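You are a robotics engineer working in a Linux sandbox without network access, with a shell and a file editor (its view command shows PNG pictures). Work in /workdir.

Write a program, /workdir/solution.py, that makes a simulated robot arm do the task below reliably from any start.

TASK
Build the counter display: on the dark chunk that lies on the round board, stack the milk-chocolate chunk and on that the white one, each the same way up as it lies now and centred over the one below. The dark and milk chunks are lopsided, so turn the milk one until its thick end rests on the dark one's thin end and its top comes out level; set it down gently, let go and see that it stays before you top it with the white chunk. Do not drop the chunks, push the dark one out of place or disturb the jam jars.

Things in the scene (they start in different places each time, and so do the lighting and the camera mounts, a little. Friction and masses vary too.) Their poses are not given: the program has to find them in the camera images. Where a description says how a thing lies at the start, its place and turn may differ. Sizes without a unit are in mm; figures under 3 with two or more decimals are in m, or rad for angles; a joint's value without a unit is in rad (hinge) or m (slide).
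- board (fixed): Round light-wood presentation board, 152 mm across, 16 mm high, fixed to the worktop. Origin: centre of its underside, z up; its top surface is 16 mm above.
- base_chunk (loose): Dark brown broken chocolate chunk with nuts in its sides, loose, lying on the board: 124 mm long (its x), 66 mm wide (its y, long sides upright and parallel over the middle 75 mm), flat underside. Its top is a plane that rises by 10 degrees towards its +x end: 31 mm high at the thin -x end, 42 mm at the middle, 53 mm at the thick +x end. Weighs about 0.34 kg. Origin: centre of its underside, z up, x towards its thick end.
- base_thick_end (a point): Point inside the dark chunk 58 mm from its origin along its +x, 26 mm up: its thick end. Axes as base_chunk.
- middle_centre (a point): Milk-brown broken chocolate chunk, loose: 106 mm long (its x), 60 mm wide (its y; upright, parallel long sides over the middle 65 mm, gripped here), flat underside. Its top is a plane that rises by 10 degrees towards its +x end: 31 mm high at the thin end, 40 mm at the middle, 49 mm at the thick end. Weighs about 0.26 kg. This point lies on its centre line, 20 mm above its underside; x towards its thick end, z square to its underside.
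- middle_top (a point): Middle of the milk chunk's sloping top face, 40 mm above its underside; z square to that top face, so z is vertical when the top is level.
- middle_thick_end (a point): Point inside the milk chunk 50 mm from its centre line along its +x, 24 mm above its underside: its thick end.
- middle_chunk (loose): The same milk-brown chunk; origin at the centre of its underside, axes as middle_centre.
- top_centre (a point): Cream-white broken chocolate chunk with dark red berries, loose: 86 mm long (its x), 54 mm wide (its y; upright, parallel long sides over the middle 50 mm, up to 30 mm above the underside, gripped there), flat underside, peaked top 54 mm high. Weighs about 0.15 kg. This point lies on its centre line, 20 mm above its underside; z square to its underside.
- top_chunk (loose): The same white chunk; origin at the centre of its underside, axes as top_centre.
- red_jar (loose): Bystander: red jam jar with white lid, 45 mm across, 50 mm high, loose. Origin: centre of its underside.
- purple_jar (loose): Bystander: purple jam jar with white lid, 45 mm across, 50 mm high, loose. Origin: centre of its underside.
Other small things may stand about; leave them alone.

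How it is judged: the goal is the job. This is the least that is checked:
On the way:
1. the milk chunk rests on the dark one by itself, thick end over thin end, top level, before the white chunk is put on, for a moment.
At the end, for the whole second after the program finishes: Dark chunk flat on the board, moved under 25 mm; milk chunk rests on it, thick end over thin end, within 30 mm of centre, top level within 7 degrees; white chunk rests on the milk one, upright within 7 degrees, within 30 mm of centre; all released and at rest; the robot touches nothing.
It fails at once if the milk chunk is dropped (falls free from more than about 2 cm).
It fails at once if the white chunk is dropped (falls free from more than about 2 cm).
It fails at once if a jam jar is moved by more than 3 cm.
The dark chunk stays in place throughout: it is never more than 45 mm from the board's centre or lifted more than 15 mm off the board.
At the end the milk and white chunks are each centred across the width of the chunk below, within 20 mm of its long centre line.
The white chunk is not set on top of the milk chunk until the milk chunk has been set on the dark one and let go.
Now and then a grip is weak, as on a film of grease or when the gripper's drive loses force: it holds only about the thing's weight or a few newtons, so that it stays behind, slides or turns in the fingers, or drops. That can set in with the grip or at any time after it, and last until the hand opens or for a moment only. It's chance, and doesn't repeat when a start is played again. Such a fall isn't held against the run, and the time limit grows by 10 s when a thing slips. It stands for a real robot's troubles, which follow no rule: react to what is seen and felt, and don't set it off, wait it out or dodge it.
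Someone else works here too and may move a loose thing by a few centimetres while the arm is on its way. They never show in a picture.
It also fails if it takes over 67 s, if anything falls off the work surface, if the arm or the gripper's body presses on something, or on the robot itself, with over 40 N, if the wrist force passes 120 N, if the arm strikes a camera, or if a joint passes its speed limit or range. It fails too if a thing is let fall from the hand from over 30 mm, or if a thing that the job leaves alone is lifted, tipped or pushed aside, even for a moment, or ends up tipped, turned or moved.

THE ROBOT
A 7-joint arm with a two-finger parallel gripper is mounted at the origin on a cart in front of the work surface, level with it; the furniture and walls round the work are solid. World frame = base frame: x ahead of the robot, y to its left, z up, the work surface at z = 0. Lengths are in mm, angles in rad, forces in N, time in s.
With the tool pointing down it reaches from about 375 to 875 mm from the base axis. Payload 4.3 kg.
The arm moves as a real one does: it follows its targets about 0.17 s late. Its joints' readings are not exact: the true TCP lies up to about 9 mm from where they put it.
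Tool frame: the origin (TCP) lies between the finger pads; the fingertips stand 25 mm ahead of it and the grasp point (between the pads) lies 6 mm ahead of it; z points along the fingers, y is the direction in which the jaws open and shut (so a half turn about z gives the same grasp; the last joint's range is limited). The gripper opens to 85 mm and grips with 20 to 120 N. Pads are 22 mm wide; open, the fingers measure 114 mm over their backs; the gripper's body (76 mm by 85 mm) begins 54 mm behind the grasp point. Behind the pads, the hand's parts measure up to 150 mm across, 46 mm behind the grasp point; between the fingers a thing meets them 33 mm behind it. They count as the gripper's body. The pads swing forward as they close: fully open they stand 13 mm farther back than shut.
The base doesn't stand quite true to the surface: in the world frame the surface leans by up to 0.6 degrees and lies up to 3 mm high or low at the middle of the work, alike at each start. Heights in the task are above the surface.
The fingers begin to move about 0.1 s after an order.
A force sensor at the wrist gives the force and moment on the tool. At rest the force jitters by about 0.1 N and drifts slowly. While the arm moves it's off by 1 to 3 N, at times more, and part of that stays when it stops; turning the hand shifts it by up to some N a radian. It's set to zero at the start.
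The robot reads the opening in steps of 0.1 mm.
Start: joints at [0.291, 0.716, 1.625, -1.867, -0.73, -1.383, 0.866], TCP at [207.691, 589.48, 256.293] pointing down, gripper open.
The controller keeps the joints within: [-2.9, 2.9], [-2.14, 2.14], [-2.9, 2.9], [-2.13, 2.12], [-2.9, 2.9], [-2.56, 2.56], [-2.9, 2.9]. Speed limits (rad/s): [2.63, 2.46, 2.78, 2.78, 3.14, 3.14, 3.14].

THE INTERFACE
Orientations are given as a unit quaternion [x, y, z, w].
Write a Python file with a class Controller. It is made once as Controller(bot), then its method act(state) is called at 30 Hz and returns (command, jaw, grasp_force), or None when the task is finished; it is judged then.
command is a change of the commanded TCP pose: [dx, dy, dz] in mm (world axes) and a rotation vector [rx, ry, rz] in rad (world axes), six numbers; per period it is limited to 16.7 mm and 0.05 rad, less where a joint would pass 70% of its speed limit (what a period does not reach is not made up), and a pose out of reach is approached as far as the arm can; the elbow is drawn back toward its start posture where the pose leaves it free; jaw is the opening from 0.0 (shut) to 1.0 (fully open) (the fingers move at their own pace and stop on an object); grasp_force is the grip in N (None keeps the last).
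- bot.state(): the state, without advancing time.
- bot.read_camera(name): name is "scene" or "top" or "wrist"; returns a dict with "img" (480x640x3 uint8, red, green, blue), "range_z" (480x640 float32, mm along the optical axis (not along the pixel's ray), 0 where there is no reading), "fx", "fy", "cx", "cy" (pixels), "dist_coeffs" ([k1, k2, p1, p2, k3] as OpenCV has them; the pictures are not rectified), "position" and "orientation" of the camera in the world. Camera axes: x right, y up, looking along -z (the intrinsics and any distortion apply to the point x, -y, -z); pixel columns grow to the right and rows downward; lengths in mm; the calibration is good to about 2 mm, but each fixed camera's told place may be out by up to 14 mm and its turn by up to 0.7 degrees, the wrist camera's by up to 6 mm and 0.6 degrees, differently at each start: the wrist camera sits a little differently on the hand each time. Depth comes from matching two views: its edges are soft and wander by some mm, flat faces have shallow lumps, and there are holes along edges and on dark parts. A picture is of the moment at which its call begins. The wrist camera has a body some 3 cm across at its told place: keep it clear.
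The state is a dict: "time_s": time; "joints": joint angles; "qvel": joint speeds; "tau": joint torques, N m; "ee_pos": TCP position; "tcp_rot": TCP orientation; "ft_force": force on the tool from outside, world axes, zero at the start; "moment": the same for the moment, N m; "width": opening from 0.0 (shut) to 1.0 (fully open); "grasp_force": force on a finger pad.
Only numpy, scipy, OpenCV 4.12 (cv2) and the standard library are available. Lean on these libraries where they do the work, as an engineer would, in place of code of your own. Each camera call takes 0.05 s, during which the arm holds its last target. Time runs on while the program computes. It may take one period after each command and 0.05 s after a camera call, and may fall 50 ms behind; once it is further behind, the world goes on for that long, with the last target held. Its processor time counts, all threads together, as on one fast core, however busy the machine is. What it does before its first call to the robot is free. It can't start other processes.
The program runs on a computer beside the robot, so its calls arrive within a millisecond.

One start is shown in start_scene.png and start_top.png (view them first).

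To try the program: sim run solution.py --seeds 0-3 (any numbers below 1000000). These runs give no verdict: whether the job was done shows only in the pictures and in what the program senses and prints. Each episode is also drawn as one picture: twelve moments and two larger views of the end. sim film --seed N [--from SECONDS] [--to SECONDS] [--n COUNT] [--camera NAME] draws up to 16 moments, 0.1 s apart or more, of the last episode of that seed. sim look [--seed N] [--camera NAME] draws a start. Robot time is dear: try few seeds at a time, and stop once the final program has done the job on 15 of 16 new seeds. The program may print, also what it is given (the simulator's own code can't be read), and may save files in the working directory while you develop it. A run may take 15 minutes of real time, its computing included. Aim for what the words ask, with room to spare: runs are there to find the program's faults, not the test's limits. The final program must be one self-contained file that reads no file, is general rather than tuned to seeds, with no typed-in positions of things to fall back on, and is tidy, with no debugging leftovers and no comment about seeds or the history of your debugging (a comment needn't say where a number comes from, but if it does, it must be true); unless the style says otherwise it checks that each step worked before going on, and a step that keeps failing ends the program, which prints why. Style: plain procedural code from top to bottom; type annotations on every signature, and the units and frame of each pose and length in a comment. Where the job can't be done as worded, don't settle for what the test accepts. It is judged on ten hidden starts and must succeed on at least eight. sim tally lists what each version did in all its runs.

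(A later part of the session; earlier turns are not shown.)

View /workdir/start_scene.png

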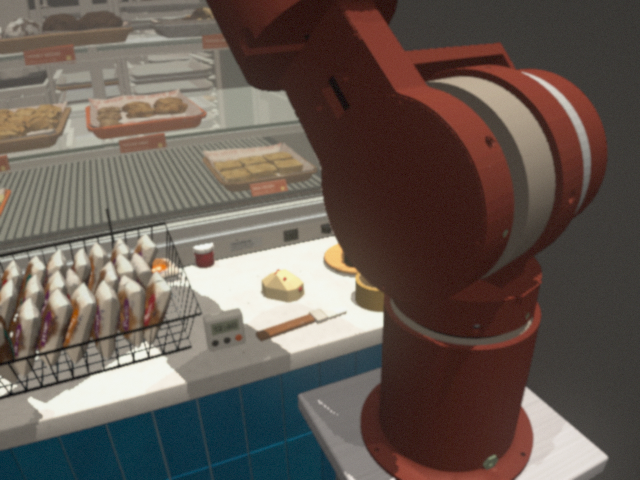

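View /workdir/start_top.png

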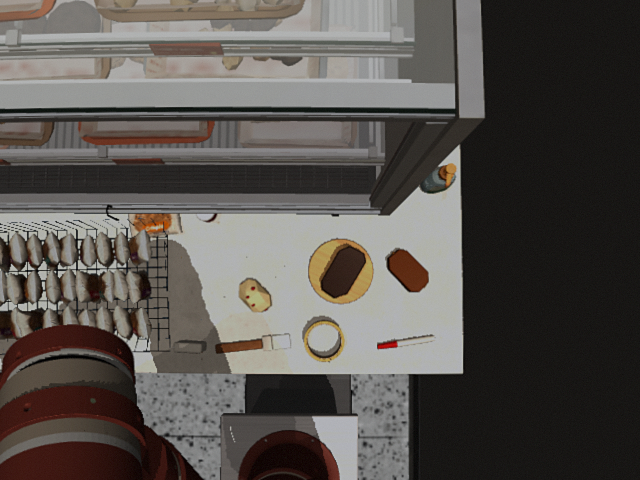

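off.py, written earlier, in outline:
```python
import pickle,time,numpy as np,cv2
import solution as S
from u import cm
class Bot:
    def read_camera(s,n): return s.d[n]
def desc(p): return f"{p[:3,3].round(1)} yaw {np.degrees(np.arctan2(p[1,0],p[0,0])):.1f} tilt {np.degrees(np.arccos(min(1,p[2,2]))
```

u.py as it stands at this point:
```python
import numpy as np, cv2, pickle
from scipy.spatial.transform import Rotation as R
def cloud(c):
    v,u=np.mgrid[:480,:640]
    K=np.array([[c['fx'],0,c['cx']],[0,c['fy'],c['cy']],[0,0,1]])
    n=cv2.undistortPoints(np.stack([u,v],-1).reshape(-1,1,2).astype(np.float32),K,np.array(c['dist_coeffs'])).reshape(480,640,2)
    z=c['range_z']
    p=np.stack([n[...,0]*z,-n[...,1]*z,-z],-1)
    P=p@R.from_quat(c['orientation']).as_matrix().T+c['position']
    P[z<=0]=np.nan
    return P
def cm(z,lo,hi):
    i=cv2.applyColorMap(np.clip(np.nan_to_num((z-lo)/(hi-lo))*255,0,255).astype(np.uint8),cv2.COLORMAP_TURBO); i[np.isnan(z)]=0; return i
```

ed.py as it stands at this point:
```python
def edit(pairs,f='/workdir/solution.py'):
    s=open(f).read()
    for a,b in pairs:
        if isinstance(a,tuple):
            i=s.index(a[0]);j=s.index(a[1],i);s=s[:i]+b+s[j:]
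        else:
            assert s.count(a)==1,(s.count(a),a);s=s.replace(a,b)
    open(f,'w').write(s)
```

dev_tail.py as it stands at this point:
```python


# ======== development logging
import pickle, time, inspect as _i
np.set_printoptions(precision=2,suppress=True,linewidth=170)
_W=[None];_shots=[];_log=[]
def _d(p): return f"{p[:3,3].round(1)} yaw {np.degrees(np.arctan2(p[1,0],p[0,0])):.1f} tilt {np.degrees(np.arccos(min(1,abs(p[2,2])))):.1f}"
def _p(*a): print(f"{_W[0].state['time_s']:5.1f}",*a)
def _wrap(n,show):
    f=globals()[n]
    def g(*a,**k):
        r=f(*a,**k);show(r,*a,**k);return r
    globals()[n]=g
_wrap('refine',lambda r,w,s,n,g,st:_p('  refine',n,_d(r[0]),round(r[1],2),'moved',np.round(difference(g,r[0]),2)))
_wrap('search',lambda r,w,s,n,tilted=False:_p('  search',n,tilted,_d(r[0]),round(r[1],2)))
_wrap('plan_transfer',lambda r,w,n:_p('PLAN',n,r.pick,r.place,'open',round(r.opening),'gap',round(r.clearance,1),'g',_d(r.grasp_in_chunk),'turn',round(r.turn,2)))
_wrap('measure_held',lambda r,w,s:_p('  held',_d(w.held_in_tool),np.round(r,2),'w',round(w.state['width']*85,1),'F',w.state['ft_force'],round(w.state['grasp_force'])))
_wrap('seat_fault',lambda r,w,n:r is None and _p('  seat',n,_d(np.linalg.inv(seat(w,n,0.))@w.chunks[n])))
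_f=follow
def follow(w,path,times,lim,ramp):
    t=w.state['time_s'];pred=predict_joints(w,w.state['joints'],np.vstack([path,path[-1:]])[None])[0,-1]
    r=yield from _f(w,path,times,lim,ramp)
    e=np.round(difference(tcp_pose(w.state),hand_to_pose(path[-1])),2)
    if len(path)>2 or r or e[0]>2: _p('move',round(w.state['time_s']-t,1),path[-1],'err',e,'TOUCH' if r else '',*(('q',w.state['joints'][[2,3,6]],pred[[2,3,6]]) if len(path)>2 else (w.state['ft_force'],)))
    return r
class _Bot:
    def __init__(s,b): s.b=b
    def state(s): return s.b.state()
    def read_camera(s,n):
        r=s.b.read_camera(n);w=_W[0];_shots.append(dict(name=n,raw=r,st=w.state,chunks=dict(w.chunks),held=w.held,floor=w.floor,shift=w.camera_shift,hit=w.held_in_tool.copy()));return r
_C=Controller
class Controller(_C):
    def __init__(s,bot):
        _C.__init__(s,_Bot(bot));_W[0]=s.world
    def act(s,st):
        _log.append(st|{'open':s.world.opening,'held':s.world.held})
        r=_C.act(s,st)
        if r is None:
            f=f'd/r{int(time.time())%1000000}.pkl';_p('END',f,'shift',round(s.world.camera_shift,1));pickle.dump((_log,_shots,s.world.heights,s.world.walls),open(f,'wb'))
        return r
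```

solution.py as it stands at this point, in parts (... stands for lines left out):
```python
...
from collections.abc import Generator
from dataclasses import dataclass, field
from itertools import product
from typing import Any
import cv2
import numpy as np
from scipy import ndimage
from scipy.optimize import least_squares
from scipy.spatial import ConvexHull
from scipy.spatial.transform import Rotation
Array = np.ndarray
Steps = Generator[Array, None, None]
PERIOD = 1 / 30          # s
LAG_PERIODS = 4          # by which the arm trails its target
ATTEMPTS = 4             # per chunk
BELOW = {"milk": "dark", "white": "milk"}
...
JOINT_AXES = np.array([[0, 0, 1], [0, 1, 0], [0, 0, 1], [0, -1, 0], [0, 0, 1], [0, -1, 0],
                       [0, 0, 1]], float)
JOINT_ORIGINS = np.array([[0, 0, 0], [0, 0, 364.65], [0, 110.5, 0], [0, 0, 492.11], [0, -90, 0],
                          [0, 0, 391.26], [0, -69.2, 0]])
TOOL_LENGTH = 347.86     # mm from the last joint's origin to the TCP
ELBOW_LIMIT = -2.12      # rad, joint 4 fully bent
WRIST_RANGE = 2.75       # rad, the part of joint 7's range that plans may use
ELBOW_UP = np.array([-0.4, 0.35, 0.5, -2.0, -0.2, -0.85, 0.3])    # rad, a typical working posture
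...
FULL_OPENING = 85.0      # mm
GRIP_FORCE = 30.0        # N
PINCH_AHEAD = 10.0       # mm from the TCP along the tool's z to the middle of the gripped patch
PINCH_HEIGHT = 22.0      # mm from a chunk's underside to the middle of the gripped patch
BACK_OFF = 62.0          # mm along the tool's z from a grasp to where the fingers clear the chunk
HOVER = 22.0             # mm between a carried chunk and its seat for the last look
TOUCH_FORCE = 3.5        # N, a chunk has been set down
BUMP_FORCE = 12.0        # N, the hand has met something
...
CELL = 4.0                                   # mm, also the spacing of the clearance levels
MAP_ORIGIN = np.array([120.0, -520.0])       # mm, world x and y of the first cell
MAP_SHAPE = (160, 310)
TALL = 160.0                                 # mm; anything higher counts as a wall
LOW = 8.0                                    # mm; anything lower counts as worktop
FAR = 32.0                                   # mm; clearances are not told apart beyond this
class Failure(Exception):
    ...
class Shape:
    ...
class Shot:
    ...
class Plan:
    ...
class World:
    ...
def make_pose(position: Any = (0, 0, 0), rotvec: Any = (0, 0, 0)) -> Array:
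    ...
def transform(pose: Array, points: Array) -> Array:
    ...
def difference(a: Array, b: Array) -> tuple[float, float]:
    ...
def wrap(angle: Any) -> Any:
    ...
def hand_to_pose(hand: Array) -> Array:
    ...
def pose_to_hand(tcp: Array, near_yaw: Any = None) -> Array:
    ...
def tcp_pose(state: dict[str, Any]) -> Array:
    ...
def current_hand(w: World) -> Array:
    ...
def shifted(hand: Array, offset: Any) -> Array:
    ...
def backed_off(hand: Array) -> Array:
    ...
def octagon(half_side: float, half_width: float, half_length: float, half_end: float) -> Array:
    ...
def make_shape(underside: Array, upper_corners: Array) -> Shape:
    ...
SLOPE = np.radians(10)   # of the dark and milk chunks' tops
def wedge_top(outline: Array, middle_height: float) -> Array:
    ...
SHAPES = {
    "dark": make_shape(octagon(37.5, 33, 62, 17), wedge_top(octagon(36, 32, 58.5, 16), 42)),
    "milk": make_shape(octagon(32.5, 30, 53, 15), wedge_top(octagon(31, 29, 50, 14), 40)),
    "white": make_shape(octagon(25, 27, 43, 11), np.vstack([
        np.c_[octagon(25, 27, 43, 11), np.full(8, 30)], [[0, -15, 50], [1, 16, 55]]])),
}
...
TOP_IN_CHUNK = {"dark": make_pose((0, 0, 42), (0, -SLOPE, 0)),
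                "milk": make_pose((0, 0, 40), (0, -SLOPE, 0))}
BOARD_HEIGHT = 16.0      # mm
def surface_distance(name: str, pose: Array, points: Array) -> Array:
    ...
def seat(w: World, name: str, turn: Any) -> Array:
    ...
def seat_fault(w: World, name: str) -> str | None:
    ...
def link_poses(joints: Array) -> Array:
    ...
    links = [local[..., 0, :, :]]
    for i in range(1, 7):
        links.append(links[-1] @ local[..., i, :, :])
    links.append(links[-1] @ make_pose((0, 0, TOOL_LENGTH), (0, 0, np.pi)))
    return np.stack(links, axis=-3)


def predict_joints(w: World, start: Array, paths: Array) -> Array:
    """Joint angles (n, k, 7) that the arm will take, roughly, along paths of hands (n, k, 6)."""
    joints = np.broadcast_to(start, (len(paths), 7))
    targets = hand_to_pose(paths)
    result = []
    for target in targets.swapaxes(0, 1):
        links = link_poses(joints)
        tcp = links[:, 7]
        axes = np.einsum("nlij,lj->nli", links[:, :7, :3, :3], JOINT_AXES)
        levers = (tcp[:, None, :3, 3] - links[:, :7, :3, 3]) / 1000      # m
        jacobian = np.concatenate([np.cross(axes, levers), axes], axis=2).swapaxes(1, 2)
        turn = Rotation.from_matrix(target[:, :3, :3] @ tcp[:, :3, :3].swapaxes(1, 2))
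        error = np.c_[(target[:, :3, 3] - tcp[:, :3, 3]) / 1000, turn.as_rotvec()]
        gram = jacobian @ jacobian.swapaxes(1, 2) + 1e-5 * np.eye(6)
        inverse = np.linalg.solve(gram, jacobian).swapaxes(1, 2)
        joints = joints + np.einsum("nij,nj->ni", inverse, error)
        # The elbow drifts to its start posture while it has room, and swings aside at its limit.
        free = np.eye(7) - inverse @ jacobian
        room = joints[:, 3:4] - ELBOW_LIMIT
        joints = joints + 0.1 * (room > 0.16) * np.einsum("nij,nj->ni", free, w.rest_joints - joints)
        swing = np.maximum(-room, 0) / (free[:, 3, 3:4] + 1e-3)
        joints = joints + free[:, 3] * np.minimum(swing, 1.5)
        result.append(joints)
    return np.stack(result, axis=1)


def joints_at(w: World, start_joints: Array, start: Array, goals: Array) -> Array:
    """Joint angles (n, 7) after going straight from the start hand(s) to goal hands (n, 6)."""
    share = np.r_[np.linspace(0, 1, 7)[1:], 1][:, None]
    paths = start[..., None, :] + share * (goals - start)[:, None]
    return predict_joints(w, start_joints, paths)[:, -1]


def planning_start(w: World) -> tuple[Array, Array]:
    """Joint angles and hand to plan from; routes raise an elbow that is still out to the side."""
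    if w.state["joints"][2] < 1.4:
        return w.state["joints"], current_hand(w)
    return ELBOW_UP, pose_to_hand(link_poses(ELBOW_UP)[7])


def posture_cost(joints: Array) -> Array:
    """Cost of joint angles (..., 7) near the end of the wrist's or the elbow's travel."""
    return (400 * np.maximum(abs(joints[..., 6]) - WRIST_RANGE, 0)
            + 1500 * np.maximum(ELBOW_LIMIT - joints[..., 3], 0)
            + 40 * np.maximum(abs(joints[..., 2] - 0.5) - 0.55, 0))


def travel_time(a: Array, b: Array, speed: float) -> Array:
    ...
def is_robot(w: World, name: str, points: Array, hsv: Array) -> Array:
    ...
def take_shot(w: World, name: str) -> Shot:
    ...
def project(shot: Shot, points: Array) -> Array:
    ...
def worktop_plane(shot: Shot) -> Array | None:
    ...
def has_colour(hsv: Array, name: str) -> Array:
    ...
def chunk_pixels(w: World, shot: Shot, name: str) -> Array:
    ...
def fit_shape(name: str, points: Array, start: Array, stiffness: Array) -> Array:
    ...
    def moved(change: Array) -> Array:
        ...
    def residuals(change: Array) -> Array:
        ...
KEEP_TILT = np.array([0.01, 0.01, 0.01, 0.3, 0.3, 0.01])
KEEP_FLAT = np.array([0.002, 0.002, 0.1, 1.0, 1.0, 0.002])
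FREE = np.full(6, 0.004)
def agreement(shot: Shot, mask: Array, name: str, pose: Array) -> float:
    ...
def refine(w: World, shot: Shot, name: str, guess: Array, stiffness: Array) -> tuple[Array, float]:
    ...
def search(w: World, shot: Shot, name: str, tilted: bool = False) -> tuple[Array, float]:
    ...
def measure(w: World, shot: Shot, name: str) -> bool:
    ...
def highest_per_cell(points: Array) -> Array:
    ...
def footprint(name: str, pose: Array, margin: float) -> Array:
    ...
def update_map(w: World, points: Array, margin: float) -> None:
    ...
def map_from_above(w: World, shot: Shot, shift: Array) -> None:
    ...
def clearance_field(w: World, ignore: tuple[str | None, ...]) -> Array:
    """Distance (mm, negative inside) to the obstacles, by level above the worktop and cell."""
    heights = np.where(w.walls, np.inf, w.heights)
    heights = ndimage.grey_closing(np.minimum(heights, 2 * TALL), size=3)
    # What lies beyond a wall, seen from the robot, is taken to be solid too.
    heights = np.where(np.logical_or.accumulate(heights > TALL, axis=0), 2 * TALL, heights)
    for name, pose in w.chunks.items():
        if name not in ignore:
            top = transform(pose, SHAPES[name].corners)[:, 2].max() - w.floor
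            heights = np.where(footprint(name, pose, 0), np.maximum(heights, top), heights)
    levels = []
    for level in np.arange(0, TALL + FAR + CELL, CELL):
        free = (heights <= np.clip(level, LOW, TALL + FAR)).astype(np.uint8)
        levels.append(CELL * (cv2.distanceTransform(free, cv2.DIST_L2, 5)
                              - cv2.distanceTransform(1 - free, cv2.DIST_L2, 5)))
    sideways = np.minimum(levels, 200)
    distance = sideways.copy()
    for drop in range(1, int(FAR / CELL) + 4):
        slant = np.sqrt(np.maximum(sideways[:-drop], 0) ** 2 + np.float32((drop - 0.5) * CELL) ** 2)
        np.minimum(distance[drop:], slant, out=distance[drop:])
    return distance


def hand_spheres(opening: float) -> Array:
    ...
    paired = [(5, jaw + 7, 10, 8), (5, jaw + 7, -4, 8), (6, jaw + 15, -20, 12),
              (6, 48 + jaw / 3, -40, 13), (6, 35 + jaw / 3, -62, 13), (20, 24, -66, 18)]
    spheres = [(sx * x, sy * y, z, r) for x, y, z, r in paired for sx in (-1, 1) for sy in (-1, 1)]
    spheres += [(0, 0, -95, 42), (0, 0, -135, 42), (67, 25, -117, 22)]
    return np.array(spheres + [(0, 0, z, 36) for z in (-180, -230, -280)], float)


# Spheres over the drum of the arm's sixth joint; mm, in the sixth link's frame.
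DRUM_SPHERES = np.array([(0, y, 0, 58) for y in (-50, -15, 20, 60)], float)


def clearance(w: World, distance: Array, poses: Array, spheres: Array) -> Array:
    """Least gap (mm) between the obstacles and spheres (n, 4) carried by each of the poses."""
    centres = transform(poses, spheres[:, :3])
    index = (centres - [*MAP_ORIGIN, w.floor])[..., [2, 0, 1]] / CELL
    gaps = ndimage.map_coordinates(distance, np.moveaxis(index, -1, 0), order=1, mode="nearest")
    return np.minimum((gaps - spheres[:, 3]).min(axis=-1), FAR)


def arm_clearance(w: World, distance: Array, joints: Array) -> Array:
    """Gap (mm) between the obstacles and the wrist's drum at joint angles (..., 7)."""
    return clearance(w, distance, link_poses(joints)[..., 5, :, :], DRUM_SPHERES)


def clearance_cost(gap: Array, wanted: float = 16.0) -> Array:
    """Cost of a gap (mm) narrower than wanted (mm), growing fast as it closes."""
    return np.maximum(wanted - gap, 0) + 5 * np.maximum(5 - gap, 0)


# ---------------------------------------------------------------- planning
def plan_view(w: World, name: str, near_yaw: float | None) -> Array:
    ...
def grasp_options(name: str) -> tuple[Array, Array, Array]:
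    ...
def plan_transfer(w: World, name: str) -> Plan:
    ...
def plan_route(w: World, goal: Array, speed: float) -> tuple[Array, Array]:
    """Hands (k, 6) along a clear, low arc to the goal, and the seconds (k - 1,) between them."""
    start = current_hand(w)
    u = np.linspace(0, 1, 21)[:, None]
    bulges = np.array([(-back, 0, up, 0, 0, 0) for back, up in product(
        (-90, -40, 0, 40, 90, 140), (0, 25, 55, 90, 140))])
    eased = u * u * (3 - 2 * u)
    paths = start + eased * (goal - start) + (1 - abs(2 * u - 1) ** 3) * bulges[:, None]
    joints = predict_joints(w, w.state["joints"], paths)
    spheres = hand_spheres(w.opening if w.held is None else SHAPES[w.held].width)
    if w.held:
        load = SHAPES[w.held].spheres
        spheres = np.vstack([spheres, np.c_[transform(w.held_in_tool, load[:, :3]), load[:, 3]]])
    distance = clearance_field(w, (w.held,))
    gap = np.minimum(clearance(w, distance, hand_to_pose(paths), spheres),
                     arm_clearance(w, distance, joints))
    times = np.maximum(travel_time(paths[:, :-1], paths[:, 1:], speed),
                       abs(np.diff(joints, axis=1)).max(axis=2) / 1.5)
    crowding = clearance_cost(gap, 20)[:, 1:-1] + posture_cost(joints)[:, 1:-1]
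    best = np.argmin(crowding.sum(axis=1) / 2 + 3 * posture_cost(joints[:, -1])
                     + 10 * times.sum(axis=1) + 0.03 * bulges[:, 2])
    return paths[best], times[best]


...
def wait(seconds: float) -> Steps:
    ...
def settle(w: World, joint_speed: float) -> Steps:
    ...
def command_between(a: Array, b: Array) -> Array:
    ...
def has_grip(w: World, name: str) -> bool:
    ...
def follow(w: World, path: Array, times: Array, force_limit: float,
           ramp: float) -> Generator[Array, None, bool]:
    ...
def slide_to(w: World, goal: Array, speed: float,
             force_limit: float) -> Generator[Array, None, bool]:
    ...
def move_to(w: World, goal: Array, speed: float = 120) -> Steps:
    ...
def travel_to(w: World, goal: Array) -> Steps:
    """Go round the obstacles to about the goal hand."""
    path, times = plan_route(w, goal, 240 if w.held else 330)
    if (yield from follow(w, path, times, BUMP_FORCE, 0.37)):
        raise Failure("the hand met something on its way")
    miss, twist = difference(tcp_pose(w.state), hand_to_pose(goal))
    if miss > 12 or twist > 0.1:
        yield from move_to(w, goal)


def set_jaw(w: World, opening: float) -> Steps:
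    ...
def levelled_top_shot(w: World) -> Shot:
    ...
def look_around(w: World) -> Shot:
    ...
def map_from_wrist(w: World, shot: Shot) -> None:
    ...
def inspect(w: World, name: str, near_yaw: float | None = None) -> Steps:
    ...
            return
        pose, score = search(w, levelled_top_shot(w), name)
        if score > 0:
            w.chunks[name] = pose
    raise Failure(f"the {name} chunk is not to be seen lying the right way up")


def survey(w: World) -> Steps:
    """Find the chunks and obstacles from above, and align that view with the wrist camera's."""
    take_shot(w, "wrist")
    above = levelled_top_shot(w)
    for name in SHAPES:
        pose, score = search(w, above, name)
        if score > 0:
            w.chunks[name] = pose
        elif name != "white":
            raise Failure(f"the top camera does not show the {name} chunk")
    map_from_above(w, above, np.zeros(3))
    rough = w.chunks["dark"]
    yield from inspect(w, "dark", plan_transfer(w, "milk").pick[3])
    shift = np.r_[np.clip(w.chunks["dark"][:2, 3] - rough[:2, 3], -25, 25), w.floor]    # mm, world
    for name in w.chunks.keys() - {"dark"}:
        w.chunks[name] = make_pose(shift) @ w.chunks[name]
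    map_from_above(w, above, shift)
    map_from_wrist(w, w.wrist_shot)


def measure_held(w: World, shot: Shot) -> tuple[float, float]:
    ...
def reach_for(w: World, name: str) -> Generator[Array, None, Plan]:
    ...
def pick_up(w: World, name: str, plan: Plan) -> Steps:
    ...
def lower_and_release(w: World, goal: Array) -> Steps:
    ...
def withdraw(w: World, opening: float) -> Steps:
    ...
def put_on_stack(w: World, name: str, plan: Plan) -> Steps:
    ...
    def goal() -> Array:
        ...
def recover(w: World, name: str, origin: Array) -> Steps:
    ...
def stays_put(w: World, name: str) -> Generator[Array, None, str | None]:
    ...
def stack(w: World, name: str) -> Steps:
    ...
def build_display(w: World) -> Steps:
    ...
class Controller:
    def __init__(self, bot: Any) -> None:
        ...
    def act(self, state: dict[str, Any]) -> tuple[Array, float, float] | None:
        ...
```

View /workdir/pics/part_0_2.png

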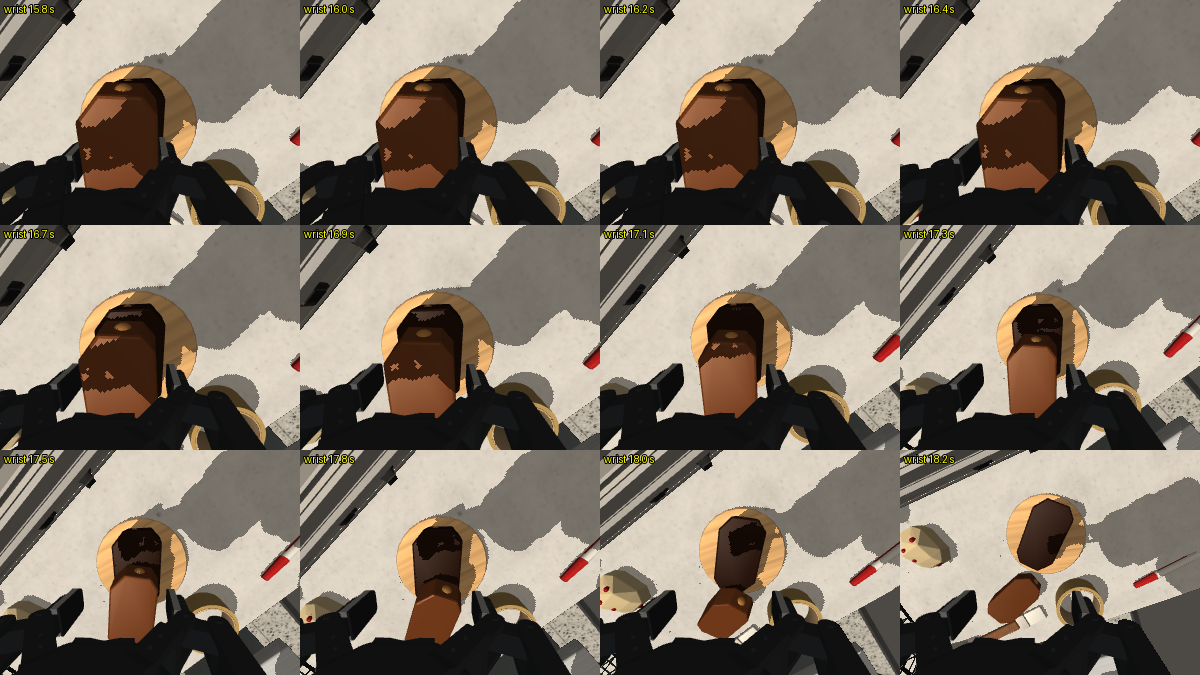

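```bash
cd /workdir; cat > a3.py <<'E'
from off import *
from u import cloud
import glob
log,sh=pickle.load(open('d/p1.pkl','rb'));q0=log[0]['joints']
def jac(q):
    L=S.link_poses(q);ax=np.einsum('lij,lj->li',L[:7,:3,:3],S.JOINT_AXES);return np.vstack([np.cross(ax,(L[7,:3,3]-L[:7,:3,3])/1000).T,ax.T])
rows=[]
for f in['d/p1.pkl']+glob.glob('d/r*.pkl'):
  for s in pickle.load(open(f,'rb'))[0][::2]:
    q=s['joints'];n=np.linalg.svd(jac(q))[2][-1];n*=-np.sign(n[2]);rows.append((q[3],n@(q0-q),n@s['qvel'],n[3],np.linalg.norm(s['qvel']-n*(n@s['qvel']))))
r=np.array(rows)
for lo in np.arange(-2.14,-1.8,.02):
    k=(r[:,0]>=lo)&(r[:,0]<lo+.02)&(abs(r[:,1])>.1)
    for nm,m in(('still',k&(r[:,4]<.03)),('moving',k&(r[:,4]>.2))):
        if m.any():print(round(lo,2),nm,m.sum(),np.percentile(r[m,2]/r[m,1],[10,50,90]),np.percentile(r[m,2],[10,50,90]))
A=np.zeros((700,2100,3),np.uint8)
shots=[(s[c],s['st']) for s in sh for c in('top','scene')]+[(s['raw'],s['st']) for s in pickle.load(open('d/r215645.pkl','rb'))[1] if s['name']=='top']
for c,st in shots:
    C=cloud(c);z=c['range_z'];g=cv2.morphologyEx(z,cv2.MORPH_GRADIENT,np.ones((5,5)))
    W=S.transform(np.linalg.inv(S.link_poses(st['joints'])[3]),C[np.isfinite(C[...,0])&(C[...,0]<590)&(C[...,1]>-390)&(g<25)&(C[...,2]>500)]);W=W[(abs(W)<340).all(1)]
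    for j,(a,b) in enumerate([(0,1),(0,2),(1,2)]): A[(W[:,b]+350).astype(int),(W[:,a]+350+700*j).astype(int)]=(0,255,0)
for g in range(50,2100,50): cv2.line(A,(g,0),(g,700),(255,255,255) if g%700==350 else (60,60,60));cv2.line(A,(0,g),(2100,g),(255,255,255) if g==350 else (60,60,60))
cv2.imwrite('m.png',A)
for s in sh: L=S.link_poses(s['st']['joints']);print(L[3,:3,3],L[3,:3,1])
E
python a3.py
```

View /workdir/m.png

```text
-2.14 still 64 [-0.01 -0.    0.01] [-0.01  0.    0.02]
-2.14 moving 131 [-1.43 -0.06  0.47] [0.01 0.34 0.71]
-2.12 still 48 [-0.01 -0.    0.01] [-0.    0.    0.01]
-2.12 moving 162 [-1.19 -0.14  0.01] [-0.01  0.19  1.35]
-2.1 still 7 [-0.01 -0.01  0.  ] [-0.    0.    0.01]
-2.1 moving 60 [-0.42 -0.02  0.02] [-0.01  0.02  0.5 ]
-2.08 still 37 [-0.01 -0.    0.  ] [-0.    0.    0.01]
-2.08 moving 66 [-0.22 -0.01  0.07] [-0.    0.03  0.2 ]
-2.06 still 38 [-0.01 -0.    0.  ] [-0.  0.  0.]
-2.06 moving 62 [-0.12 -0.01  0.03] [-0.01  0.02  0.12]
-2.04 still 102 [-0. -0.  0.] [-0.  0.  0.]
-2.04 moving 107 [-0.05 -0.01  0.01] [-0.01  0.01  0.06]
-2.02 still 46 [-0.01  0.    0.01] [-0.01 -0.    0.  ]
-2.02 moving 69 [-0.05 -0.01  0.01] [-0.02  0.    0.04]
-2.0 still 115 [-0.01  0.    0.  ] [-0. -0.  0.]
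-2.0 moving 70 [-0.02 -0.    0.02] [-0.02  0.    0.02]
-1.98 still 34 [0.01 0.02 0.03] [-0.04 -0.02 -0.01]
-1.98 moving 38 [-0.02  0.02  0.09] [-0.07 -0.03  0.01]
-1.96 still 6 [0.04 0.07 0.09] [-0.1  -0.07 -0.04]
-1.96 moving 40 [0.03 0.07 0.4 ] [-0.16 -0.1  -0.06]
-1.94 still 15 [0.11 0.14 0.15] [-0.19 -0.15 -0.08]
-1.94 moving 16 [0.08 0.11 0.57] [-0.25 -0.2  -0.13]
-1.92 still 10 [0.15 0.19 0.76] [-0.28 -0.23 -0.18]
-1.92 moving 23 [0.13 0.2  0.73] [-0.32 -0.28 -0.24]
-1.9 still 1 [0.2 0.2 0.2] [-0.33 -0.33 -0.33]
-1.9 moving 9 [0.16 0.18 0.29] [-0.48 -0.38 -0.34]
-1.88 still 1 [0.24 0.24 0.24] [-0.42 -0.42 -0.42]
-1.88 moving 13 [0.21 0.23 0.43] [-0.58 -0.5  -0.44]
-1.86 moving 15 [0.26 0.28 0.53] [-0.7  -0.66 -0.51]
-1.84 moving 7 [0.3  0.32 0.34] [-0.78 -0.75 -0.71]
[ 68.62 112.16 851.57] [-0.63  0.77  0.09]
[121.8   86.73 846.34] [0.04 1.   0.04]
[167.1  101.16 829.65] [ 0.06  1.   -0.  ]
[217.3  -39.86 818.05] [0.31 0.94 0.16]
[187.04 -93.53 823.62] [0.22 0.94 0.27]
[175.84  24.57 836.73] [-0.05  0.99  0.16]
[ 92.91 164.4  832.33] [-0.47  0.88  0.02]
[199.51  64.9  823.31] [0.02 1.   0.08]
[199.62  64.55 823.31] [0.02 1.   0.09]
```

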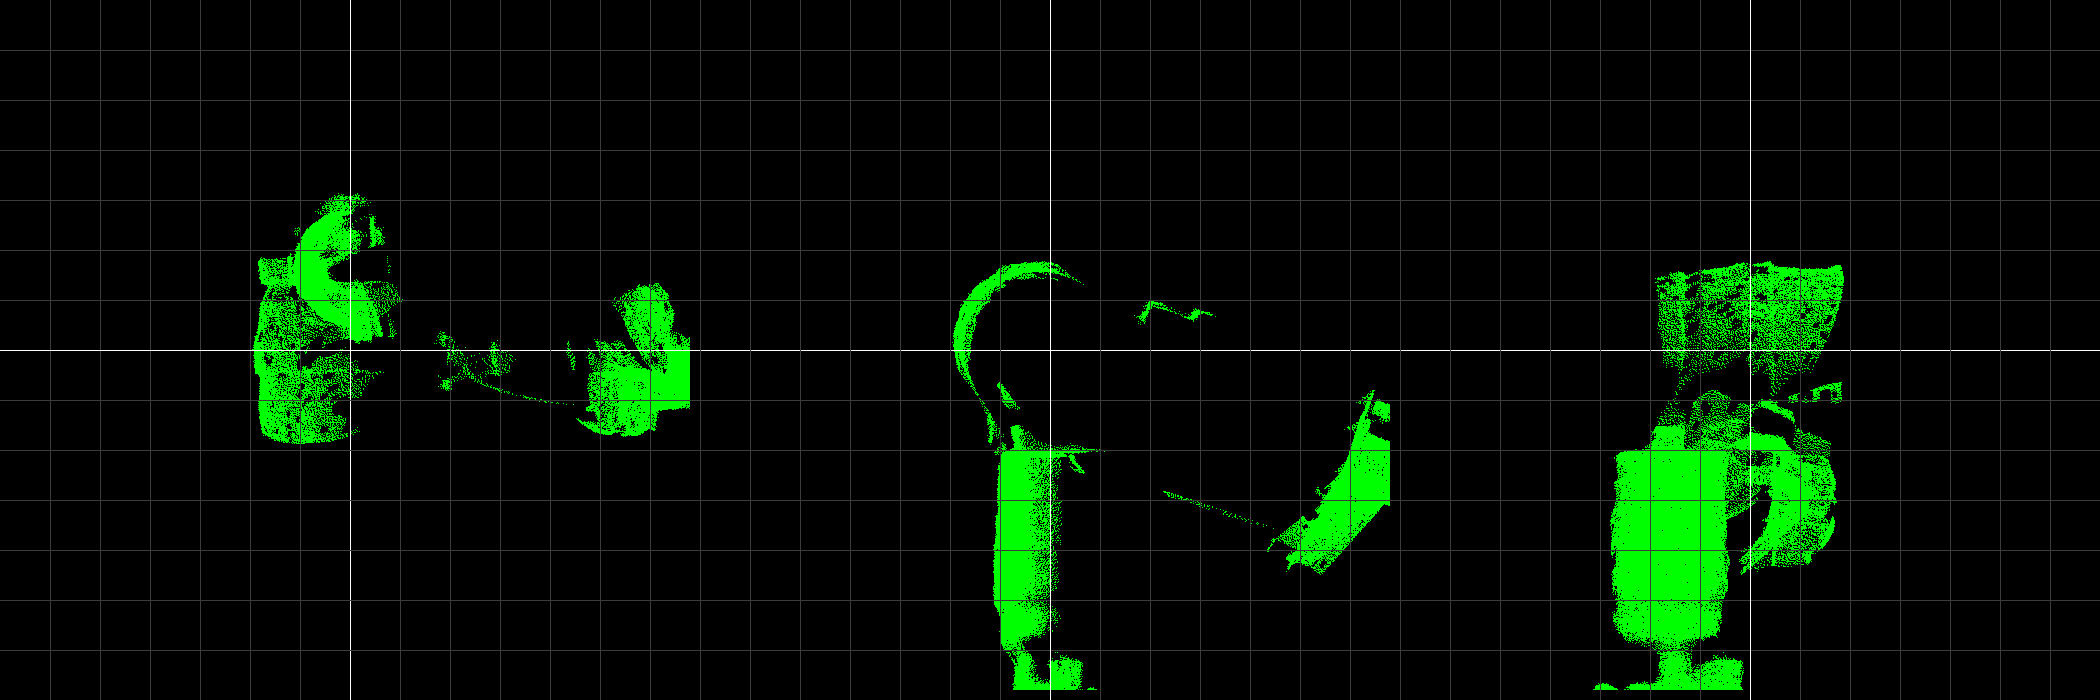

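```bash
cd /workdir; python - <<'E'
from ed import edit
edit([
(("def predict_joints","        links = link_poses(joints)\n        tcp"),'''def predict_joints(w: World, start: Array, paths: Array, times: Array) -> Array:
    """Joint angles (n, k, 7) along paths of hands (n, k, 6) whose steps take times (n, k), s."""
    joints = np.broadcast_to(start, (len(paths), 7))
    result = []
    for target, seconds in zip(hand_to_pose(paths).swapaxes(0, 1), times.T):
'''),
(("        room = joints[:, 3:4]","        result.append"),'''        drift = np.einsum("nij,nj->ni", free, w.rest_joints - joints)
        room = np.maximum(joints[:, 3] - ELBOW_LIMIT - 0.14, 0)
        share = np.minimum(room / np.maximum(-drift[:, 3], 1e-6), 1) * (1 - np.exp(-seconds))
        joints = joints + share[:, None] * drift
        swing = np.maximum(ELBOW_LIMIT - joints[:, 3:4], 0) / (free[:, 3, 3:4] + 1e-3)
        joints = joints + free[:, 3] * np.minimum(swing, 1.5)
'''),
(("def joints_at","def planning_start"),'''def joints_at(w: World, start_joints: Array, start: Array, goals: Array) -> Array:
    """Joint angles (n, 7) after going from the start hand(s) to goal hands (n, 6) and staying."""
    share = np.array([0.2, 0.4, 0.6, 0.8, 1, 1, 1, 1, 1])[:, None]
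    times = np.array([[0.3, 0.3, 0.3, 0.3, 0.6, 1, 1, 1, 0]])
    paths = start[..., None, :] + share * (goals - start)[:, None]
    return predict_joints(w, start_joints, paths, times)[:, -1]


'''),
("""            + 40 * np.maximum(abs(joints[..., 2] - 0.5) - 0.55, 0))""","""            + 30 * np.maximum(abs(joints[..., 2] - 0.6) - 0.7, 0))"""),
("""    joints = predict_joints(w, w.state["joints"], paths)
""","""    times = travel_time(paths[:, :-1], paths[:, 1:], speed)
    joints = predict_joints(w, w.state["joints"], paths, np.pad(times, ((0, 0), (1, 0))))
"""),
("""    times = np.maximum(travel_time(paths[:, :-1], paths[:, 1:], speed),
                       abs(np.diff(joints, axis=1)).max(axis=2) / 1.5)""","""    times = np.maximum(times, abs(np.diff(joints, axis=1)).max(axis=2) / 1.5)"""),
(("# Spheres over the drum","def clearance(w"),'''# Spheres over the arm's bulky parts, by link index; mm, in that link's frame.
ARM_SPHERES = {
    3: np.array([(0, -45, 0, 108), (0, 45, 0, 108), (0, -85, 130, 68), (0, -85, 240, 68)], float),
    5: np.array([(0, y, 0, 58) for y in (-50, -15, 20, 60)], float),
}


'''),
(("    \"\"\"Gap (mm) between the obstacles and the wrist's drum","def clearance_cost"),'''    """Gap (mm) between the obstacles and the elbow, forearm and wrist at joint angles (..., 7)."""
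    links = link_poses(joints)
    elbow, wrist = (clearance(w, distance, links[..., i, :, :], spheres)
                    for i, spheres in ARM_SPHERES.items())
    return np.minimum(np.where(elbow < FAR, 2 * elbow - FAR, FAR), wrist)


'''),
("""    return distance


""","""    return np.concatenate([distance, sideways[-1:]])


"""),
("""    yield from inspect(w, "dark", plan_transfer(w, "milk").pick[3])""",
"""    first_yaw = plan_transfer(w, "milk").pick[3]
    yield from raise_elbow(w, first_yaw)
    yield from inspect(w, "dark", first_yaw)"""),
("def survey(",'''def raise_elbow(w: World, near_yaw: float) -> Steps:
    """Draw the hand in so far that the elbow, out to the side at the start, has to come up."""
    yaw = current_hand(w)[3]
    yield from travel_to(w, np.r_[DRAWN_IN, np.clip(near_yaw, yaw - 2, yaw + 0.5), 0, 0])
    if w.state["joints"][2] > 1.3:
        raise Failure("the elbow has not come up")


def survey('''),
("\n# Hand.\n","DRAWN_IN = np.array([425.0, 60.0, 280.0])     # mm, world; a TCP position that needs the elbow up\n\n# Hand.\n"),
("if miss > 12 or twist > 0.1:","if miss > 20 or twist > 0.1:"),
])
edit([("pred=predict_joints(w,w.state['joints'],np.vstack([path,path[-1:]])[None])[0,-1]","pred=predict_joints(w,w.state['joints'],np.vstack([path,path[-1:]])[None],np.r_[0,times,.5][None])[0,-1]")],'dev_tail.py')
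E
cat > exp_tail.py <<'E'

_wd=withdraw
def withdraw(w,opening):
    w.opening=opening
    for i in range(14):
        shot=take_shot(w,'wrist');p,sc=_refine0(w,shot,'milk',w.chunks['milk'],FREE);w.chunks['milk']=p
        _p('watch',_d(np.linalg.inv(seat(w,'milk',0.))@p),round(sc,2),round(w.state['width']*85))
        yield from wait(2/30)
    yield from _wd(w,opening)
def build_display(w):
    global ATTEMPTS
    ATTEMPTS=1
    try:
        yield from survey(w); yield from stack(w,'milk')
    except Failure as e: print(e)
E
(cat solution.py; echo "_refine0=refine"; cat dev_tail.py exp_tail.py) > dev.py; sim run dev.py --seeds 1,3,4
```

```text
seed 1: ran (20.29 s, 1.21 s of it while the program computed)
  peaks (forces smoothed over 0.04 s; joint_speed as a share of its limit): {'wrist_N': 25.93, 'joint_speed': 0.55}
  printed:
      0.0   search dark False [ 492.  -131.    15.4] yaw 3.5 tilt 0.0 0.91
      0.0   search milk False [470.2 120.   -0.8] yaw -66.5 tilt 0.0 0.92
      0.0   search white False [ 472.2 -307.7   -3.2] yaw 157.2 tilt 0.0 0.72
      0.0 PLAN milk [471.04 118.01  31.17  -1.16  -0.07  -0.03] [ 484.31 -131.49   88.48   -3.08    0.01   -0.09] open 85 gap 32.0 g [ 2.2  0.  32. ] yaw 0.0 tilt 4.6 turn 3.14
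      3.2 move 3.2 [425.    60.   280.    -0.77   0.     0.  ] err [4.38 0.  ]  q [ 0.69 -2.12  1.14] [ 0.67 -2.12  1.14]
      4.2 move 1.0 [472.04 -40.99 235.38  -1.     0.     0.  ] err [6.91 0.01]  q [ 0.6  -2.08  1.22] [ 0.6  -2.07  1.23]
      4.2   refine dark [ 500.3 -149.    12. ] yaw 11.1 tilt 0.6 1.0 moved [20.09  0.13]
      4.2 PLAN milk [479.64  99.31  27.3   -1.16  -0.     0.  ] [ 491.6  -151.25   84.9    -2.95    0.04   -0.18] open 85 gap 14.7 g [ 3.  0. 32.] yaw 0.0 tilt 0.0 turn 3.14
      5.8 move 1.5 [458.44 147.05 165.3   -1.     0.     0.  ] err [5.18 0.01]  q [ 0.48 -2.11  1.69] [ 0.5  -2.12  1.69]
      5.8   refine milk [487.3 101.8  -1.9] yaw -69.3 tilt 0.1 1.0 moved [9.27 0.05]
      5.8 PLAN milk [488.27  98.96  30.14  -1.21  -0.    -0.  ] [ 491.6  -151.25   84.9    -2.95    0.04   -0.18] open 85 gap 32.0 g [ 3.  0. 32.] yaw 0.0 tilt 0.0 turn 3.14
      6.9 move 1.1 [488.15  98.99  92.14  -1.21  -0.    -0.  ] err [6.06 0.01]  q [ 0.35 -2.1   1.83] [ 0.35 -2.1   1.83]
      6.9   refine milk [486.7  98.9  -1.4] yaw -69.6 tilt 0.2 1.0 moved [2.98 0.01]
      9.8 move 0.6 [486.7   96.84  48.04  -1.22   0.    -0.  ] err [3.55 0.01]  [-2.73  1.98 -1.96]
      9.8   refine milk [490.4 100.2  18.9] yaw -71.2 tilt 1.0 0.71 moved [1.54 0.03]
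      9.8   held [-1.5 -1.5 31.3] yaw 1.6 tilt 0.5 [1.4  0.03] w 59.3 F [-2.73  1.98 -1.96] 33
     11.9 move 2.1 [ 493.11 -151.07  106.46   -2.92    0.05   -0.18] err [6.23 0.01]  q [ 0.02 -2.01  2.45] [ 0.01 -2.01  2.47]
     11.9   refine milk [ 494.4 -151.7   72.5] yaw -172.5 tilt 10.0 0.73 moved [2.59 0.06]
     11.9   held [-0.8 -2.6 31.2] yaw 5.0 tilt 1.0 [2.39 0.06] w 59.3 F [-0.87  3.3  -2.59] 33
     11.9   refine dark [ 495.  -154.4   12.3] yaw 7.8 tilt 0.6 0.05 moved [7.66 0.06]
     14.2 move 1.3 [ 487.92 -153.93   76.9    -2.92    0.05   -0.18] err [8.77 0.  ] TOUCH [-4.86  6.78 25.22]
     14.2 watch [1.2 1.  0.6] yaw -176.4 tilt 0.5 0.72 59
     14.3 watch [ 1.  -0.8  0.6] yaw 180.0 tilt 0.5 0.72 59
     14.4 watch [-0.4  1.2  0.4] yaw -176.6 tilt 0.5 0.75 70
     14.5 watch [-2.4  1.1  0.4] yaw -177.1 tilt 0.5 0.8 75
     14.6 watch [-4.1  0.   0.3] yaw -177.9 tilt 0.6 0.82 75
     14.7 watch [-6.5  1.6  0.5] yaw -175.3 tilt 0.5 0.85 75
     14.8 watch [-7.  -0.2  0.4] yaw -177.5 tilt 0.6 0.86 75
     15.0 watch [-7.9 -0.8  0.4] yaw -179.3 tilt 0.8 0.89 75
     15.1 watch [-8.8 -0.7  0.5] yaw -179.6 tilt 0.9 0.91 75
     15.2 watch [-8.5 -0.1  0.3] yaw -179.9 tilt 0.9 0.91 75
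     15.3 watch [-8.5 -0.8  0.4] yaw -178.8 tilt 0.8 0.91 75
     15.4 watch [-8.7 -0.7  0.4] yaw -179.7 tilt 0.9 0.91 75
     15.6 watch [-8.9 -0.7  0.4] yaw -177.9 tilt 0.6 0.91 75
     15.7 watch [-9.  -0.2  0.5] yaw -179.2 tilt 0.8 0.91 75
     18.4 move 1.4 [ 515.92 -156.2   223.17   -2.6     0.      0.  ] err [2.78 0.  ]  q [ 0.37 -1.85  2.57] [ 0.21 -1.81  2.5 ]
     18.4   refine milk [ 487.5 -156.8   52.3] yaw -168.9 tilt 9.9 0.99 moved [1.89 0.05]
     18.4   seat milk [-7.7 -1.  -0.6] yaw -176.7 tilt 0.6
     18.9   refine milk [ 487.6 -156.7   52.3] yaw -168.9 tilt 10.0 0.99 moved [0.2 0. ]
     18.9   seat milk [-7.5 -0.9 -0.7] yaw -176.7 tilt 0.4
    the milk chunk rests on the dark one
     18.9 END d/r215786.pkl shift 1.3
seed 3: ran (23.46 s, 1.16 s of it while the program computed)
  peaks (forces smoothed over 0.04 s; joint_speed as a share of its limit): {'wrist_N': 30.34, 'joint_speed': 0.72}; upsets: ['middle_chunk was moved 25 mm at 5.3 s']
  printed:
      0.0   search dark False [509.  -55.7  16.5] yaw -24.1 tilt 0.1 0.95
      0.0   search milk False [ 479.2 -290.8    1.4] yaw -67.1 tilt 0.1 0.9
      0.0   search white False [578.3 133.   -0.6] yaw 39.9 tilt 0.0 0.76
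      0.0 PLAN milk [ 480.07 -292.77   33.36    1.97   -0.08   -0.03] [501.91 -52.49  89.62  -0.42  -0.04  -0.09] open 85 gap 32.0 g [ 2.2  0.  32. ] yaw 180.0 tilt 4.6 turn 3.14
      3.2 move 3.2 [425.    60.   280.     1.73   0.     0.  ] err [36.75  0.02]  q [ 1.   -2.12 -1.23] [ 2.41 -2.34 -0.41]
      4.4 move 0.7 [425.    60.   280.     1.73   0.     0.  ] err [2.29 0.  ]  [-0.17 -0.09  0.08]
      5.6 move 1.2 [ 489.   -100.69  186.52    1.8     0.      0.  ] err [3.83 0.01]  q [ 0.56 -2.07 -1.62] [ 0.54 -2.06 -1.63]
      5.6   refine dark [506.2 -48.   15.6] yaw -18.4 tilt 0.2 0.59 moved [8.23 0.1 ]
      5.6 PLAN milk [ 476.88 -284.28   32.96    1.97   -0.16   -0.07] [499.71 -46.17  88.75  -0.32   0.    -0.  ] open 85 gap 30.7 g [ 1.3  0.  31.9] yaw 180.0 tilt 9.7 turn 3.14
      7.7 move 2.0 [ 456.37 -328.11  171.1     1.8     0.      0.  ] err [4.   0.01]  q [ 0.63 -1.93 -1.98] [ 0.64 -1.94 -1.97]
      7.7   refine milk [ 458.9 -259.4   -2.5] yaw -73.4 tilt 0.1 0.99 moved [29.73  0.11]
      7.7 PLAN milk [ 459.23 -260.55   29.4     1.86   -0.16   -0.05] [499.71 -46.17  88.75  -0.32   0.    -0.  ] open 85 gap 20.1 g [ 1.3  0.  31.9] yaw 180.0 tilt 9.7 turn 3.14
      9.0 move 1.3 [ 456.25 -250.37   90.48    1.86   -0.16   -0.05] err [1.54 0.01]  q [ 0.11 -2.12 -1.7 ] [ 0.11 -2.12 -1.7 ]
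      9.0   refine milk [ 458.  -256.3   -2.6] yaw -75.5 tilt 0.3 1.0 moved [3.22 0.04]
     10.4 move 1.2 [ 458.24 -257.36   29.27    1.82   -0.17   -0.04] err [2.72 0.01]  [-0.77  0.16 -0.65]
     11.4 move 0.6 [ 457.15 -258.25   46.08    1.82   -0.17   -0.04] err [5.3  0.01]  [-0.08  0.29 -2.6 ]
     12.0 move 0.4 [ 457.15 -258.25   46.08    1.82   -0.17   -0.04] err [3.96 0.01]  [-0.42  0.37 -3.07]
     12.0   refine milk [ 456.3 -255.1   12.8] yaw -77.6 tilt 0.4 0.69 moved [2.55 0.04]
     12.0   held [ 6.9  2.5 29.9] yaw -178.2 tilt 9.5 [2.35 0.04] w 60.1 F [-0.42  0.37 -3.07] 32
     14.8 move 2.8 [499.36 -46.2  109.4   -0.29   0.01  -0.01] err [2.3 0. ]  q [ 0.08 -1.97  0.35] [ 0.09 -1.98  0.36]
     14.8   refine milk [504.8 -48.2  81.6] yaw 162.7 tilt 9.8 0.68 moved [0.31 0.02]
     14.8   held [ 6.6  0.1 29.9] yaw -179.3 tilt 9.5 [0.28 0.02] w 60.1 F [ 0.08 -0.85 -2.58] 32
     14.8   refine dark [508.1 -54.9  16.2] yaw -15.9 tilt 0.3 0.08 moved [7.17 0.04]
     15.5 move 0.5 [501.5  -53.47 104.02  -0.26   0.01  -0.01] err [3.66 0.01]  [ 0.23 -0.76 -2.85]
     16.1 move 0.5 [501.5  -53.47  95.02  -0.26   0.01  -0.01] err [3.15 0.01]  [-0.24 -0.79 -3.18]
     17.7 move 1.5 [501.5  -53.47  80.02  -0.26   0.01  -0.01] err [8.02 0.  ] TOUCH [-1.33  3.39 29.26]
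     17.7 watch [0.7 0.8 0. ] yaw 177.6 tilt 0.7 0.69 60
     17.9 watch [0.5 0.3 0. ] yaw 179.1 tilt 0.6 0.68 60
     18.0 watch [-1.1  0.  -0.2] yaw -179.7 tilt 0.9 0.69 70
     18.1 watch [-4.8 -0.4 -0.1] yaw -179.7 tilt 1.0 0.65 76
     18.2 watch [-9.4 -0.6 -0.1] yaw -179.1 tilt 0.9 0.62 76
     18.3 watch [-15.3   0.2  -0.2] yaw 179.4 tilt 1.1 0.56 76
     18.4 watch [-22.1   0.4  -0.2] yaw 178.8 tilt 1.1 0.5 76
     18.6 watch [-30.1  -0.2  -0.1] yaw 177.9 tilt 1.1 0.42 76
     18.7 watch [-39.6   0.5  -0.2] yaw 175.3 tilt 1.1 0.32 76
     18.8 watch [-51.3   0.9   0.3] yaw 170.8 tilt 1.8 0.22 76
     18.9 watch [-63.5   2.    0.2] yaw 165.1 tilt 6.8 0.02 76
     19.0 watch [-78.3  15.5  -8.9] yaw 122.1 tilt 9.9 0.0 76
     19.1 watch [-78.3  15.5  -8.9] yaw 122.1 tilt 9.9 0.0 76
     19.2 watch [-84.3  14.4  -9.9] yaw 103.5 tilt 83.8 -0.64 76
     22.1 move 1.1 [413.91  26.09 203.97  -0.6    0.     0.  ] err [1.69 0.01]  q [ 0.01 -2.09  0.78] [ 0.05 -2.1   0.8 ]
     22.1   refine milk [425.8 -16.8  37.9] yaw 102.1 tilt 11.3 -2.4 moved [9.28 1.18]
     22.1   search milk False [397.1 -11.8   1.4] yaw 116.6 tilt 0.1 0.99
    the milk chunk is not in place: it is off its seat by (-127, 11, -36) mm
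    the milk chunk is not in place after 1 attempts
     22.1 END d/r215789.pkl shift -2.3
seed 4: ran (24.92 s, 1.11 s of it while the program computed)
  peaks (forces smoothed over 0.04 s; joint_speed as a share of its limit): {'wrist_N': 26.01, 'joint_speed': 0.72}
  printed:
      0.0   search dark False [530.3 -83.8  17.1] yaw -55.7 tilt 0.1 0.91
      0.0   search milk False [503.9 121.5  -2.2] yaw -72.4 tilt 0.0 0.95
      0.0   search white False [ 464.2 -225.6   -2.8] yaw -172.3 tilt 0.0 0.9
      0.0 PLAN milk [504.55 119.36  29.75   1.88  -0.08  -0.02] [525.88 -77.33  90.21  -0.97  -0.08  -0.05] open 85 gap 25.8 g [ 2.2  0.  32. ] yaw 180.0 tilt 4.6 turn 3.14
      3.2 move 3.2 [425.    60.   280.     1.73   0.     0.  ] err [36.75  0.02]  q [ 1.   -2.12 -1.23] [ 2.41 -2.34 -0.41]
      4.4 move 0.7 [425.    60.   280.     1.73   0.     0.  ] err [2.29 0.  ]  [ 0.6  -0.54 -0.05]
      5.7 move 1.3 [ 510.3  -128.76  187.11    1.8     0.      0.  ] err [3.16 0.01]  q [ 0.59 -2.   -1.65] [ 0.56 -1.99 -1.66]
      5.7   refine dark [538.  -84.8   6. ] yaw -48.8 tilt 0.2 0.93 moved [13.57  0.12]
      5.7 PLAN milk [512.21 118.29  20.07   1.88  -0.08  -0.02] [532.73 -79.18  79.06  -0.85  -0.07  -0.06] open 85 gap 29.9 g [ 2.2  0.  32. ] yaw 180.0 tilt 4.6 turn 3.14
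      7.1 move 1.4 [491.56  30.38 208.1    1.8    0.     0.  ] err [5.82 0.01]  q [ 0.62 -2.07 -1.37] [ 0.64 -2.08 -1.36]
      7.1   refine milk [517.  112.8  -8.1] yaw -77.5 tilt 0.2 1.0 moved [10.07  0.09]
      7.1 PLAN milk [517.43 110.77  23.89   1.79  -0.08  -0.02] [532.73 -79.18  79.06  -0.85  -0.07  -0.06] open 85 gap 20.9 g [ 2.2  0.  32. ] yaw 180.0 tilt 4.6 turn 3.14
      8.4 move 1.3 [516.29 115.84  85.68   1.79  -0.08  -0.02] err [6.72 0.01]  q [ 0.46 -2.07 -0.91] [ 0.48 -2.08 -0.89]
      8.4   refine milk [518.1 112.1  -7.8] yaw -80.0 tilt 0.4 1.0 moved [1.39 0.04]
     11.6 move 0.6 [517.47 110.12  41.37   1.75  -0.08  -0.02] err [4.31 0.01]  [ 0.66 -0.01 -2.08]
     11.6   refine milk [522.4 114.5  12.5] yaw -82.0 tilt 1.2 0.6 moved [1.96 0.04]
     11.6   held [ 5.   1.9 30.9] yaw -177.9 tilt 4.5 [1.8  0.04] w 59.9 F [ 0.66 -0.01 -2.08] 33
     14.8 move 3.2 [532.43 -79.12 100.26  -0.82  -0.07  -0.07] err [3.39 0.01]  q [-0.03 -1.93  0.86] [-0.   -1.94  0.91]
     14.8   refine milk [535.5 -86.1  68.6] yaw 130.2 tilt 9.9 0.6 moved [0.29 0.02]
     14.8   held [ 5.  -0.1 30.9] yaw -177.0 tilt 4.5 [0.35 0.02] w 59.9 F [ 0.7   1.84 -2.45] 33
     14.8   refine dark [541.2 -95.2   8.1] yaw -48.4 tilt 0.2 0.1 moved [11.06  0.01]
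     16.3 move 1.0 [535.36 -89.83  96.44  -0.79  -0.06  -0.07] err [2.83 0.  ]  [ 0.9   1.94 -2.65]
     19.0 move 1.3 [535.36 -89.83  72.44  -0.79  -0.06  -0.07] err [8.02 0.  ] TOUCH [-3.81  4.44 25.57]
     19.0 watch [-0.1 -0.3  0.1] yaw -178.0 tilt 0.7 0.6 60
     19.1 watch [ 0.5  1.6 -0. ] yaw 177.1 tilt 0.8 0.62 60
     19.2 watch [-1.1 -0.3 -0.2] yaw -175.9 tilt 0.8 0.6 70
     19.3 watch [-1.7  0.2 -0.2] yaw -179.7 tilt 1.1 0.6 76
     19.4 watch [-1.6 -0.2 -0.2] yaw -179.1 tilt 1.0 0.6 76
     19.6 watch [-1.6  0.7 -0.2] yaw 179.1 tilt 1.2 0.61 76
     19.7 watch [-1.5 -0.2 -0.2] yaw -178.4 tilt 1.0 0.6 76
     19.8 watch [-1.5  0.6 -0.2] yaw 179.8 tilt 1.2 0.61 76
     19.9 watch [-1.5  1.3 -0.2] yaw 178.2 tilt 1.4 0.61 76
     20.0 watch [-1.8  0.7 -0.1] yaw 179.1 tilt 1.2 0.61 76
     20.1 watch [-1.4  0.9 -0.2] yaw 177.4 tilt 1.5 0.61 76
     20.3 watch [-1.5  1.5 -0.2] yaw 178.1 tilt 1.5 0.62 76
     20.4 watch [-1.4  1.3 -0.2] yaw 177.6 tilt 1.6 0.62 76
     20.5 watch [-1.5  1.4 -0.2] yaw 176.8 tilt 1.6 0.62 76
     23.0 move 1.2 [481.26 -48.24 219.66  -0.2    0.     0.  ] err [1.19 0.  ]  q [ 0.36 -2.    0.36] [ 0.35 -2.    0.35]
     23.0   refine milk [541.6 -90.7  48.5] yaw 134.6 tilt 9.3 1.0 moved [2.84 0.11]
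     23.0   seat milk [-3.4  3.4 -1.1] yaw -177.0 tilt 0.9
     23.6   refine milk [540.3 -90.8  48.5] yaw 133.4 tilt 9.2 1.0 moved [1.27 0.02]
     23.6   seat milk [-4.1  2.3 -1. ] yaw -178.3 tilt 1.0
    the milk chunk rests on the dark one
     23.6 END d/r215793.pkl shift -1.7
seed 1 drawn, picture: /workdir/pics/film_10_1.png
seed 3 drawn, picture: /workdir/pics/film_10_3.png
seed 4 drawn, picture: /workdir/pics/film_10_4.png
3 run
```

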